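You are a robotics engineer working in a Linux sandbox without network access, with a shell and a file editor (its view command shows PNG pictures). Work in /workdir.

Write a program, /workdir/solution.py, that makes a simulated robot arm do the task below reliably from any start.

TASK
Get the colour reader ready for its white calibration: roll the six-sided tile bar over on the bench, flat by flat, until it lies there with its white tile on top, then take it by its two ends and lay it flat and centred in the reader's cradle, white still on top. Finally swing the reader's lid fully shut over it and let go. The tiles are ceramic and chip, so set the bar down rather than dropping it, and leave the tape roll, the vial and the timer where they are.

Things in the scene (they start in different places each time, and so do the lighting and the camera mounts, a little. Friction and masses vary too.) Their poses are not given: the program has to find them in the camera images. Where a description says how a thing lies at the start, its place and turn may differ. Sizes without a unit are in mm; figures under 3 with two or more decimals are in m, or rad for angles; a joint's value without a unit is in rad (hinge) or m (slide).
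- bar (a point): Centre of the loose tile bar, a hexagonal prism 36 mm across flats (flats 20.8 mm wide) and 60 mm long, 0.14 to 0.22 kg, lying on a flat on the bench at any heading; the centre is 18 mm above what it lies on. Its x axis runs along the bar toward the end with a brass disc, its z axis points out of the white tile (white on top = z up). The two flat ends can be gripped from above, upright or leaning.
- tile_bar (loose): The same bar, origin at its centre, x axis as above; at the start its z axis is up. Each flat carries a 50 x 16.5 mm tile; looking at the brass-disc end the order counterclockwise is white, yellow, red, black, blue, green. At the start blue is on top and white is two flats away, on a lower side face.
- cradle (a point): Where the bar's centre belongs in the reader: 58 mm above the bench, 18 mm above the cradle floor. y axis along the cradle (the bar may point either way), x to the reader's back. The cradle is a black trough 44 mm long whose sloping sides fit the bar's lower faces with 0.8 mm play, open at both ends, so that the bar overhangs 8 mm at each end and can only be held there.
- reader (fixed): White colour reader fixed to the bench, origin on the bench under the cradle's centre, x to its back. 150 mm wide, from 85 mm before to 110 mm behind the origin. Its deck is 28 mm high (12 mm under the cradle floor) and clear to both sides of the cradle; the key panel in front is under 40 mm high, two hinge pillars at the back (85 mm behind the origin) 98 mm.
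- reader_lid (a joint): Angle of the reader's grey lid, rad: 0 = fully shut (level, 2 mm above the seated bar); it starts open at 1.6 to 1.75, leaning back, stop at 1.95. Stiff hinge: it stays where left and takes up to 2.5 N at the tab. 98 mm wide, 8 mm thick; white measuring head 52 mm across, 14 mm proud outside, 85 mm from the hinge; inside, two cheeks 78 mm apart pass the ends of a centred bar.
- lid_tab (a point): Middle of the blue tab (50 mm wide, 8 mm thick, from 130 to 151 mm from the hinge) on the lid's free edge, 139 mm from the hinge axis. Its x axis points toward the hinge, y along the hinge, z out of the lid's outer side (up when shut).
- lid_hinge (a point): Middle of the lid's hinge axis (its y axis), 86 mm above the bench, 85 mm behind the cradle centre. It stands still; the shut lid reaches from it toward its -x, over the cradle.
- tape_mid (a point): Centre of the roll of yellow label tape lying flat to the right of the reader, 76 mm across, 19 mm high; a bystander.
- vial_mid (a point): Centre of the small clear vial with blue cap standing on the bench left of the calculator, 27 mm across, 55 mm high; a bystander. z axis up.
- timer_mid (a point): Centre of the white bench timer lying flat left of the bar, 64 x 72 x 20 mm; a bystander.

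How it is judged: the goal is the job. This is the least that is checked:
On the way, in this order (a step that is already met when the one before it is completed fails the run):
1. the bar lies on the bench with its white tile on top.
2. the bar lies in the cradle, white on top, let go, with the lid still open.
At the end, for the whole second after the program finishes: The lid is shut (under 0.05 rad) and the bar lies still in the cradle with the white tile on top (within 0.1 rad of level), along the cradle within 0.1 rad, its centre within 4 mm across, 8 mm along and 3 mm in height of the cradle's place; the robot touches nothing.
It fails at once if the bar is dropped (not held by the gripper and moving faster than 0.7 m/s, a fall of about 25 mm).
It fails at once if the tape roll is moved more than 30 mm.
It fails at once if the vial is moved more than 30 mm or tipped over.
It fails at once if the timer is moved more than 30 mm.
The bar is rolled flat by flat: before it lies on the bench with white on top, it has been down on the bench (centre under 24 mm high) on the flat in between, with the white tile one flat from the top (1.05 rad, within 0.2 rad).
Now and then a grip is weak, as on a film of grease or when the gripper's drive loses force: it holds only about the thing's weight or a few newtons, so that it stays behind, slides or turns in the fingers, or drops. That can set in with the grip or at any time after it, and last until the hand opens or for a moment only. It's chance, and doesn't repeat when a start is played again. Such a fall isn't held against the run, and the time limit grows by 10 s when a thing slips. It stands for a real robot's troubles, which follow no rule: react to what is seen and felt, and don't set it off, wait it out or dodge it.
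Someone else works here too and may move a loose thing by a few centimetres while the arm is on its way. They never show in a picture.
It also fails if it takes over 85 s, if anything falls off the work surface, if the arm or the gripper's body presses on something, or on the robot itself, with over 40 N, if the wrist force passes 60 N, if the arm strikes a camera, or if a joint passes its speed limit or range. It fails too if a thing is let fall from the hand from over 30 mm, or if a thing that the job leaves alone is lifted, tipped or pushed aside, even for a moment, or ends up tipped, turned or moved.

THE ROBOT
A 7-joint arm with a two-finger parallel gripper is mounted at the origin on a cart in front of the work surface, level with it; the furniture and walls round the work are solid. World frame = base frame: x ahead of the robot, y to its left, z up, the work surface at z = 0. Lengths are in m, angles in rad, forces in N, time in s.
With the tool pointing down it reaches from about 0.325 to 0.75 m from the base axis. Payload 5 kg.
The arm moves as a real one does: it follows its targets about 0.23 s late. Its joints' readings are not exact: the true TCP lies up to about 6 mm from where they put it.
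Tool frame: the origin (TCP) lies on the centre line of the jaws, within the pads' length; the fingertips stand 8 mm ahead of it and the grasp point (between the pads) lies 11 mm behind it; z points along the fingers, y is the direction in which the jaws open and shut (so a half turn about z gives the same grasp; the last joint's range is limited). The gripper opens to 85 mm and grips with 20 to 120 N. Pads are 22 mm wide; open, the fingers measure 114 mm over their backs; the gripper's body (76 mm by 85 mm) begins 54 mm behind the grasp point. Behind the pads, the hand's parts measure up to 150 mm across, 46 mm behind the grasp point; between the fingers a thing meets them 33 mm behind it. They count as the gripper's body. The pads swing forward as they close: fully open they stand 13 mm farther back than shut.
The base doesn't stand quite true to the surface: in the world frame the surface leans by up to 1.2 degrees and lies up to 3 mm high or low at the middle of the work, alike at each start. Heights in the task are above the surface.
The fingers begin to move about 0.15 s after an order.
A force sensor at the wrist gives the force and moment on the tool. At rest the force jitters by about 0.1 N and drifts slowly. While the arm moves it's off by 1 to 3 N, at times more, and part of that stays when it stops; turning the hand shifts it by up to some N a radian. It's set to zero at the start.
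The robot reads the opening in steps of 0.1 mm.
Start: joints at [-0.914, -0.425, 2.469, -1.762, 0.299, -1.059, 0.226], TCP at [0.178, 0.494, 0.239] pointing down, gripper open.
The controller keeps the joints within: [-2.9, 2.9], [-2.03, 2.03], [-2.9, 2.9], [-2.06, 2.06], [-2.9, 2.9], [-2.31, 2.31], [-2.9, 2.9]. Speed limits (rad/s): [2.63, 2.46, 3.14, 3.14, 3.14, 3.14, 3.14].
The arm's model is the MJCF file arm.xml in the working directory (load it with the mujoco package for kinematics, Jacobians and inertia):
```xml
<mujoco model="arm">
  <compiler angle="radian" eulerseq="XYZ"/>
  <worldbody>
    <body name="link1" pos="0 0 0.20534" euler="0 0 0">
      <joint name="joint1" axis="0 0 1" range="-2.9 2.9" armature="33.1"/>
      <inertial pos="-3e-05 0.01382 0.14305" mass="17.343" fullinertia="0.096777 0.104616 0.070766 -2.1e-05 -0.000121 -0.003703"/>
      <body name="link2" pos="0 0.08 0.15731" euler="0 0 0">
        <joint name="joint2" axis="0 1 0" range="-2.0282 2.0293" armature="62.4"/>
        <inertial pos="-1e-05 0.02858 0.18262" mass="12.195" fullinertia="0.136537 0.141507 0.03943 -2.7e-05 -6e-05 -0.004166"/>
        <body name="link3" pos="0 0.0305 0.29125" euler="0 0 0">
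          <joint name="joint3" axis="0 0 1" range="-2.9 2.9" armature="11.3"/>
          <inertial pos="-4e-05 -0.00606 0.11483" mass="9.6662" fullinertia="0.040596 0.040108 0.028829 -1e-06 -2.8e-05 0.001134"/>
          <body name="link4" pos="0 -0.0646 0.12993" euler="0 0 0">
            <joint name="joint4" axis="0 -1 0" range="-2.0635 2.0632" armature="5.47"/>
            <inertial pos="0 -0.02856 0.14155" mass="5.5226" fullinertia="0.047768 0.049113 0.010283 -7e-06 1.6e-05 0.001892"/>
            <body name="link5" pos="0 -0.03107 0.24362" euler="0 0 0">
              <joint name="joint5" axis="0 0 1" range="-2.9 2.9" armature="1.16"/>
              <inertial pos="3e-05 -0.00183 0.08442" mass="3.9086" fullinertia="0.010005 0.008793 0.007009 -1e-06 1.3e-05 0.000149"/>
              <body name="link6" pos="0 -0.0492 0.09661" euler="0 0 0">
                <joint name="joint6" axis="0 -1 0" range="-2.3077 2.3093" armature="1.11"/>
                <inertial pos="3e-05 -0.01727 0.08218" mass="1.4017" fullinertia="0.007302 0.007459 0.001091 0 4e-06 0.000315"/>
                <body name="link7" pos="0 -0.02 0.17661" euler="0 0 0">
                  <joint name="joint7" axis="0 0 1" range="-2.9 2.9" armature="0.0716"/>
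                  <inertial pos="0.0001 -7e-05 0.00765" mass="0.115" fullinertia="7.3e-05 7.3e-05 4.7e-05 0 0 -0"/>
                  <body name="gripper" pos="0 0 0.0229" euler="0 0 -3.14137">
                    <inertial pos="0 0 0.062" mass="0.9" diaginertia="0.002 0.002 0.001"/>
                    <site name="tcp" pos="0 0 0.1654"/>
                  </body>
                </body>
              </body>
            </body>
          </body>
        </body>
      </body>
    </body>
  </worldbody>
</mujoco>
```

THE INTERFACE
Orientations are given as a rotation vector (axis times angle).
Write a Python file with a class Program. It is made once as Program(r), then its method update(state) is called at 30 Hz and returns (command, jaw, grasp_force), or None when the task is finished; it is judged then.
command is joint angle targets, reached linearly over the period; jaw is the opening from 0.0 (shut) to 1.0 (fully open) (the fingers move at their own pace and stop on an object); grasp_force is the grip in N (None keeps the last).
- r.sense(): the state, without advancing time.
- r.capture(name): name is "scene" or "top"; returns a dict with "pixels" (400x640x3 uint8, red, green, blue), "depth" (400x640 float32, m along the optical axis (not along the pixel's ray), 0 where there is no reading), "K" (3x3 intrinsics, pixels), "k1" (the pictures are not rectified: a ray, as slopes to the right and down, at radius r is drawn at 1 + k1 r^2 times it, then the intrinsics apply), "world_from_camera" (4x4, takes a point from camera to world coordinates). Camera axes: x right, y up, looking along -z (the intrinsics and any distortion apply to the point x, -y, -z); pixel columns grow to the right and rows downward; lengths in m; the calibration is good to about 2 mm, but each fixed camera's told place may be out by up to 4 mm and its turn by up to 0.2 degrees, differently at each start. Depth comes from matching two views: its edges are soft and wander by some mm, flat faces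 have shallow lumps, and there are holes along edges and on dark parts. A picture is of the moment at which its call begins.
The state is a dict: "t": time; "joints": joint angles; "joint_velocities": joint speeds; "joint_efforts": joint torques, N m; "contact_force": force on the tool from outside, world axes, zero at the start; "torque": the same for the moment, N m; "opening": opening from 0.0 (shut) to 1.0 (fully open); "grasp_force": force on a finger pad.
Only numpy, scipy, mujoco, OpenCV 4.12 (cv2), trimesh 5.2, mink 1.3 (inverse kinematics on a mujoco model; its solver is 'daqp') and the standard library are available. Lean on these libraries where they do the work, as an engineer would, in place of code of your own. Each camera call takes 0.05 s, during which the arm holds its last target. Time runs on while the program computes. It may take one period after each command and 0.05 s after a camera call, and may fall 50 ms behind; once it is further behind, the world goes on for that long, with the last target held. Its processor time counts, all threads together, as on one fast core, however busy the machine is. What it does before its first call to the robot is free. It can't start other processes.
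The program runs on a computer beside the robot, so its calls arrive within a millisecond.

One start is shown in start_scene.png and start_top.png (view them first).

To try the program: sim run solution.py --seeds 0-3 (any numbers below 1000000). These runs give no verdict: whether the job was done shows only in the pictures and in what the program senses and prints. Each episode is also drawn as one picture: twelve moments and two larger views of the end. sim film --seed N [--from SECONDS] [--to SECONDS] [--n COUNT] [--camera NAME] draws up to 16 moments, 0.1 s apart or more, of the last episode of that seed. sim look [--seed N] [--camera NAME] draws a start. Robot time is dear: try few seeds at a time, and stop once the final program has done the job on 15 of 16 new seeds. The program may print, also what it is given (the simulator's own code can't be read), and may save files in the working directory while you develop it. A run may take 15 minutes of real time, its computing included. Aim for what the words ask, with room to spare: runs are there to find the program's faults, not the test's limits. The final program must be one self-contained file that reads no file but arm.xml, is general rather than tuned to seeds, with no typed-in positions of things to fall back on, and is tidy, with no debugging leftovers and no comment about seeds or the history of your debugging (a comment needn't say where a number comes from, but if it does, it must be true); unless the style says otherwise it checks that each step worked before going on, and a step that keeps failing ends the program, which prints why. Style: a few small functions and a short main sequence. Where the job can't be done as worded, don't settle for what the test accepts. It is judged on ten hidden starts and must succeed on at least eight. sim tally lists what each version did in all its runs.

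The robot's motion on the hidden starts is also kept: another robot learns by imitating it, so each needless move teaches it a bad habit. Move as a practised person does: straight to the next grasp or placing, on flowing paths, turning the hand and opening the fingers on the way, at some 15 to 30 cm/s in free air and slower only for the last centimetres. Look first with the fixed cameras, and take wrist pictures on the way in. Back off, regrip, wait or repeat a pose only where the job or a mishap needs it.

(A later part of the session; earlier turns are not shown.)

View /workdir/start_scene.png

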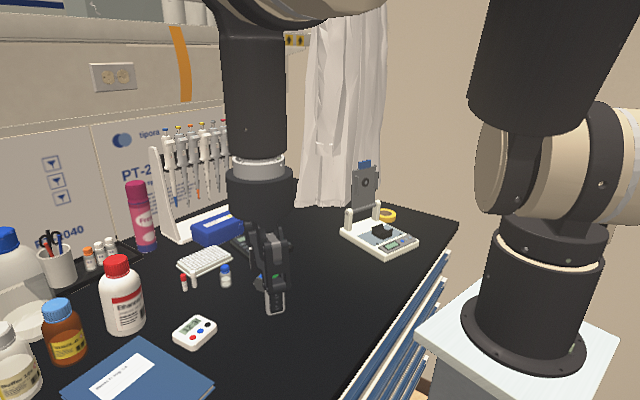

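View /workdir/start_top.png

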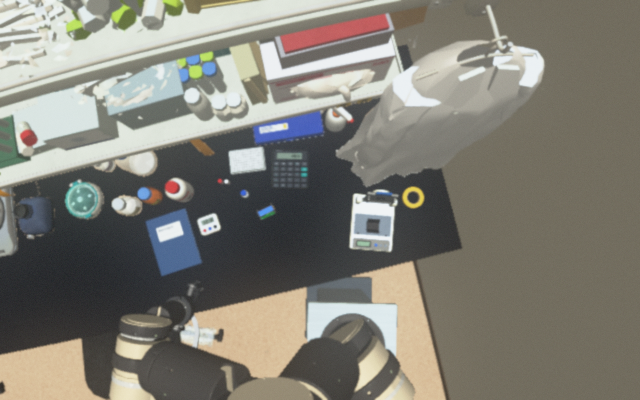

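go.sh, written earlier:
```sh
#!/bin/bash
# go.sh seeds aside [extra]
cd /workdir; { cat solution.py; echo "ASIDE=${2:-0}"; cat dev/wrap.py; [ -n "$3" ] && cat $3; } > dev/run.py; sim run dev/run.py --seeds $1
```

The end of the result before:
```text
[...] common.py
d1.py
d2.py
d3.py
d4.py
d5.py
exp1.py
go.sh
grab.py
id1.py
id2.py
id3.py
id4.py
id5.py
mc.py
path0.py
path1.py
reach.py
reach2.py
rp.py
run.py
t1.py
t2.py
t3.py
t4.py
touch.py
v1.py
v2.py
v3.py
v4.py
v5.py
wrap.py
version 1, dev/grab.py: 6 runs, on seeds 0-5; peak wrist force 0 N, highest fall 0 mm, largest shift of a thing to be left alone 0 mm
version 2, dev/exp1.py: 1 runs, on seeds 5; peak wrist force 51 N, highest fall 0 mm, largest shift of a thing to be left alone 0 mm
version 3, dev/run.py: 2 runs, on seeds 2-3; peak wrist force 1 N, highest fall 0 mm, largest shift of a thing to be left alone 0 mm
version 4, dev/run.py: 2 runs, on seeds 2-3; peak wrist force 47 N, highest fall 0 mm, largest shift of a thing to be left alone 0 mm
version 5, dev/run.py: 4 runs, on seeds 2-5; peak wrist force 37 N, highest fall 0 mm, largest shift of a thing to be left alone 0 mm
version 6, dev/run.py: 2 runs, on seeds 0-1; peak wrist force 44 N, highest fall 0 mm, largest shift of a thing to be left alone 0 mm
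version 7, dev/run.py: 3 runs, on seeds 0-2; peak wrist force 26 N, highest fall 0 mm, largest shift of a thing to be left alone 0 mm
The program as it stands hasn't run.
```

```bash
cd /workdir && sed -n 285,480p solution.py
```

```bash
cd /workdir && dev/go.sh 2 0
```

```text


def fit_bar(cameras, guess, spread=(0.005, 0.005, 0.004, 0.08, 0.12)):
    """Refine a bar pose by a shrinking random search. Returns the pose and its score, which is 0 if it fits badly."""
    pose, spread, lying = guess.copy(), np.array(spread), on_bench(guess)
    if lying:
        pose[2], pose[4], spread[[2, 4]] = BAR_HEIGHT, FLAT * round(pose[4] / FLAT), 0
    random = np.random.default_rng(0)
    for shrink in 0.7 ** np.arange(7):
        steps = shrink * spread * random.standard_normal((24, 5))
        trials = np.vstack([pose + steps, pose - steps])
        pose = trials[np.argsort(agreement(cameras, trials)[0])[-6:]].mean(0)
    (score,), (shown,), (matched,) = agreement(cameras, pose[None])
    return pose, score if matched > max(12, 0.72 * shown) and on_bench(pose) == lying else 0


def bar_guesses(camera):
    """Bar poses that would explain the coloured patches of about a tile's size."""
    area = camera.between(0.004, 0.13)
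    for colour in (YELLOW, RED, BLUE, GREEN):
        _, labels, stats, _ = cv2.connectedComponentsWithStats(np.uint8(area & (camera.colours[colour] > 0.6)))
        for label in np.flatnonzero((stats[:, cv2.CC_STAT_AREA] > 8) & (stats[:, cv2.CC_STAT_AREA] < 400)):
            left, top, width, height = stats[label, :4]
            box = np.s_[top:top + height, left:left + width]
            points = camera.points[box][labels[box] == label]
            x, y = np.linalg.eigh(np.cov(points[:, :2].T))[1][:, 1]
            for yaw, tilt in product(np.arctan2(y, x) + [0, np.pi], np.arange(-2, 3) * FLAT):
                yield backed(np.r_[points.mean(0), yaw, tilt], -BAR_HEIGHT) - [0, 0, 0, 0, TILE_ANGLES[colour]]


def find_bar(cameras, expected=None):
    """The bar's pose, or None if it isn't in sight."""
    fits = [] if expected is None else [fit_bar(cameras, expected)]
    if not (fits and fits[0][1] > 0 and same_place(fits[0][0], expected)):
        guesses = np.array([guess for camera in cameras for guess in bar_guesses(camera)])
        if len(guesses):
            fits += [fit_bar(cameras, guess) for guess in guesses[np.argsort(agreement(cameras, guesses)[0])[-4:]]]
    pose, score = max(fits, key=lambda fit: fit[1], default=(None, 0))
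    return np.r_[pose[:4], wrap(pose[4])] if score > 0 else None


def lid_angle(cameras, reader):
    """The lid's angle from its blue tab, or None if the tab is hidden."""
    points = np.vstack([c.points[(c.colours[BLUE] > 0.7) & c.between(0.07, 0.25)] for c in cameras])
    x, y, z = (seen_from(reader, points) - HINGE).T
    tab = (abs(y) < 0.025) & (abs(np.hypot(x, z) - TAB_RADIUS) < 0.012)
    return np.median(np.arctan2(z[tab], -x[tab])) if tab.sum() > 15 else None


# ---------------------------------------------------------------- planning

class Clutter:
    """Height map of everything on the bench but the bar."""
    CELL, CORNER, SHAPE = 0.004, np.array([0.0, -0.4]), np.array([225, 300])

    def __init__(self, camera, reader, bar, hand):
        self.heights = np.zeros(self.SHAPE, np.float32)
        self.update(camera, bar, hand, below=0.4)
        for front, side, height in ((0.072, 0.075, 0.1), (0.066, 0.05, 0.24)):     # pillars and lid may be hidden
            block = np.mgrid[front:0.115:0.002, -side:side:0.002, 0:1].reshape(3, -1).T
            self.heights[self.cells(placed(reader, block))] = height

    def cells(self, points):
        index = np.int32((points[..., :2] - self.CORNER) / self.CELL).clip(0, self.SHAPE - 1)
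        return index[..., 0], index[..., 1]

    def update(self, camera, bar, hand, below=0.075):
        """Enter what the camera sees; what it can't see stays as it was."""
        raw = np.nan_to_num(camera.points[..., 2], nan=1.0)
        sharp, smooth = cv2.medianBlur(raw, 3), cv2.medianBlur(raw, 5)
        seen = (cv2.dilate(sharp, np.ones((9, 9))) < below) & (raw < below)         # depth smears round tall things
        heights = np.where(smooth > 0.008, cv2.dilate(sharp, np.ones((3, 3))), 0)
        points = np.c_[camera.points[seen][:, :2], heights[seen]]
        on_bar = np.all(abs(seen_from(bar * [1, 1, 1, 1, 0], points)[:, :2]) < [0.042, 0.033], axis=1)
        on_hand = np.all(abs(seen_from(hand, points) - [0, 0, 0.2]) < [0.1, 0.06, 0.225], axis=1)
        points = points[~on_bar & ~on_hand]
        fresh = np.full(self.SHAPE, -1, np.float32)
        np.maximum.at(fresh, self.cells(points), points[:, 2])
        self.heights = np.where(fresh > -1, fresh, self.heights)

    def test(self, margin, jaw):
        """A function that tells whether hand and wrist keep a margin from everything at all of some poses."""
        size = 2 * round(margin / self.CELL) + 1
        tops = cv2.dilate(self.heights, cv2.getStructuringElement(cv2.MORPH_ELLIPSE, (size, size)))
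        tops = np.where(tops > 0, tops + margin, -1)
        body = np.vstack([FINGERS * [1 - (1 - jaw) * STROKE / 0.114, 1, 1], HAND, WRIST])

        def clear(poses):
            poses = np.reshape(poses, (-1, 5))
            turns = axes(poses)
            points = body @ turns.transpose(0, 2, 1) + poses[:, None, :3]
            left = np.cross(turns[..., 2], poses[:, :3] * [1, 1, 0]) / np.hypot(poses[:, :1], poses[:, 1:2])
            points = np.hstack([points, points[:, -len(WRIST):] + 0.08 * left[:, None]])   # the wrist juts out
            return np.all(points[..., 2] > tops[self.cells(points)])
        return clear


def wrist_turn(pose):
    """Roughly the last joint's angle at a hand pose."""
    return np.arctan2(pose[1], pose[0]) - np.pi / 2 - 0.25 - pose[3]


def within_reach(poses):
    radii = [np.hypot(*backed(pose, WRIST_LENGTH)[:2]) for pose in poses]
    return WRIST_REACH[0] < min(radii) and max(radii) < WRIST_REACH[1] and all(abs(wrist_turn(p)) < 2 for p in poses)


def facing(pose, hand):
    """Of a hand pose and its half turn, which grips alike, the one that suits the wrist and is near the hand."""
    half_turns = round((0.7 * wrist_turn(pose) + 0.3 * (hand[3] - pose[3])) / np.pi)
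    return np.r_[pose[:3], pose[3] + half_turns * np.pi, pose[4] * (-1) ** half_turns]


def grasp_pose(bar, hand, lean=0.0, turn=0.0):
    """Hand pose on the bar's ends, leaning against a coming turn, as deep as the fingertips' clearance allows."""
    steepest = max(lean, abs(turn) - lean)
    depth = (BAR_HEIGHT - TIP_CLEARANCE - PAD_HALF * np.sin(steepest)) / np.cos(steepest)
    return facing(backed(np.r_[bar[:4], -np.sign(turn) * lean], TIPS_ON_BAR - depth), hand)


def can_roll(bar, grasp, turn, clear):
    """Whether the bar can be rolled in this grasp, and on to white and picked up without being shifted."""
    poses = [carried(grasp, bar, rolled(bar, share * turn)) for share in (0, 0.33, 0.67, 1)]
    if not (within_reach(poses) and clear(poses)):
        return False
    bar = rolled(bar, turn)
    if flats_to_go(bar) == 0:
        return clear([grasp_pose(bar, grasp)])
    return any(can_roll(bar, grasp_pose(bar, grasp, lean, turn), turn, clear) for lean in USUAL_LEANS)


def plan_roll(bar, hand, clutter, earlier):
    """Roll the bar where it lies or, if reach or clutter forbid that, after the least shift and turn."""
    turn = FLAT * np.sign(flats_to_go(bar))
    choices = [(room, leans, SHIFTS) for room, leans in product(ROOMS, (USUAL_LEANS, ODD_LEANS))]
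    if earlier and earlier.turn:                    # keep to the plan under way if it is still good
        choices.insert(0, ((0.008, earlier.jaw), [abs(earlier.grasp[4])], [earlier.shift]))
    for (margin, jaw), leans, shifts in choices:
        clear, roomy = clutter.test(margin, jaw), clutter.test(max(margin, 0.008), 1.0)
        grasps = [grasp_pose(bar, hand, lean, turn) for lean in leans]
        grasps = [grasp for grasp in grasps if within_reach([grasp]) and clear([grasp, backed(grasp, HOVER)])]
        for shift, grasp in product(shifts, grasps):
            there = carried(grasp, bar, bar + shift)
            if can_roll(bar + shift, there, turn, roomy) and clear(np.linspace(grasp, there, 5)):
                return Plan(grasp, jaw, shift, turn)
    raise Failure("there is no room to roll the bar")


def shift_to(spot, bar, hand):
    """The change of pose that brings the bar to a spot, whichever way round suits the wrist."""
    return np.r_[(spot - bar)[:3], facing(spot, hand)[3] - hand[3], 0]


def route(start, end, clutter):
    """The lowest and straightest arch from one hand pose to another that clears the clutter."""
    clear, middle = clutter.test(*ROOMS[0]), np.r_[(start + end)[:4] / 2, start[4]]
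    inward = -np.r_[middle[:2], 0, 0, 0] / np.hypot(*middle[:2])
    for rise, bow in product((0.0, 0.04, 0.08), (0.0, 0.07, 0.15)):
        path = curve(start, backed(start, 0.8 * max(end[2] - start[2], 0) + rise), middle + rise * UP + bow * inward,
                     backed(end, 0.02 + rise), end)
        if clear([pose for pose in path[::3] if min(np.hypot(*(pose - p)[:2]) for p in (start, end)) > 0.02]):
            break
    return path


def lid_push(reader, angle):
    """Hand pose with the front edge of the shut fingertips on the tab, leaning to keep the wrist from the shelf."""
    lid = np.r_[placed(reader, HINGE), reader[3] - np.pi / 2, -angle]
    edge = np.r_[placed(lid, [0, -(TAB_RADIUS + 0.007 - 0.007 * angle), LID_HALF]), lid[3], 0.21 * angle]
    return np.r_[placed(edge, [0, PAD_HALF, TIPS_SHUT]), edge[3:]]


def over_lid(start, behind):
    """Path up in front of the lid, over its tab and down behind it."""
    top = behind[2] + 0.075
    return curve(start, np.r_[start[:2], top - 0.05, start[3:]], np.r_[start[:2], top, behind[3], 0],
                 behind + 0.075 * UP, behind + 0.045 * UP, behind)


# ---------------------------------------------------------------- moving

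class Arm:
    """Moves the hand. Its motions are generators that yield one command per period."""
    TOOL = np.array([[0.0, 1, 0], [1, 0, 0], [0, 0, -1]])           # the tool's axes in the frame of a hand pose

    def __init__(self):
        model = mujoco.MjModel.from_xml_path("arm.xml")
        self.solved, self.measured = mink.Configuration(model, ELBOW_FORWARD), mink.Configuration(model)
        self.tcp_task = mink.FrameTask("tcp", "site", position_cost=1.0, orientation_cost=0.3)
        self.elbow_task = mink.PostureTask(model, cost=[0, 0, 0.02, 0, 0, 0, 0], gain=0.03)
        self.elbow_task.set_target(ELBOW_FORWARD)
        self.limits = [mink.ConfigurationLimit(model, min_distance_from_limits=0.03)]
        self.jaw, self.speed, self.ticks = 1.0, 0.0, 0
        self.tared_at, self.drift_sums = None, np.c_[0.5 * np.eye(3), np.zeros(3)]

    def start(self, bench):
```

```text
seed 2: ran (30.62 s, 0.15 s of it while the program computed)
  peaks (forces smoothed over 0.04 s; joint_speed as a share of its limit): {'wrist_N': 20.49, 'joint_speed': 0.61}; upsets: ['tile_bar was moved 19 mm at 1.9 s']
  printed:
    held [478, 2, 97, -4847, -1] seen-exp ([1, 1, -4, 15, -66], array([ 66., 122., 114.]))
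    log 14778
      0.1 reader [479, -7, -196] bar [471, 327, 18, -2862, 2094] z0 -3
      2.8   look [489, 319, 18, -2910, 2094] diff [18, -8, 0, -48, 0] [162. 212. 211.]
      2.8   hand error [-2, 7, 0]
      4.5   look [488, 320, 18, -2929, 2094] diff [-1, 0, 0, -19, 0] [165. 178. 178.]
      4.9 roll shift [-30, 0, 0, -330, 0] lean -0 jaw 0.92
      8.6   tip_over None 2.6s maxF 15 touch 0.29 shift [ 0.   0.  -0.2]
      8.7   set_down True 0.1s maxF 8 touch 1.00 shift [0. 0. 0.]
     11.6   look [462, 293, 18, -3277, 1047] diff [6, -6, 0, -37, 0] [ 35. 117.  98.]
     12.0 roll shift [0, 0, 0, 0, 0] lean -30 jaw 1.0
     14.6   tip_over None 2.6s maxF 20 touch 0.70 shift [0.  0.  4.3]
     14.9   set_down True 0.3s maxF 17 touch 0.50 shift [0. 0. 0.]
     16.3   look [455, 276, 18, -3253, 0] diff [1, -2, 0, -13, 0] [106. 108. 107.]
     16.8 lay
     21.6   set_down True 1.9s maxF 20 touch 0.24 shift [-1.1  0.2 -5.4]
     21.9   look [479, -6, 58, -4884, -3] diff [0, 1, 0, 24, -3] [ 64. 101.  98.]
     21.9   laid (along, across, z) [-1, 0, 0]
     21.9 lid None
     28.4   set_down True 1.9s maxF 18 touch 0.09 shift [ 0.   0.  -5.6]
     29.2 DONE lid 0.017812809707351024
seed 2 drawn, picture: /workdir/pics/film_21_2.png
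1 run
```

View /workdir/pics/film_21_2.png

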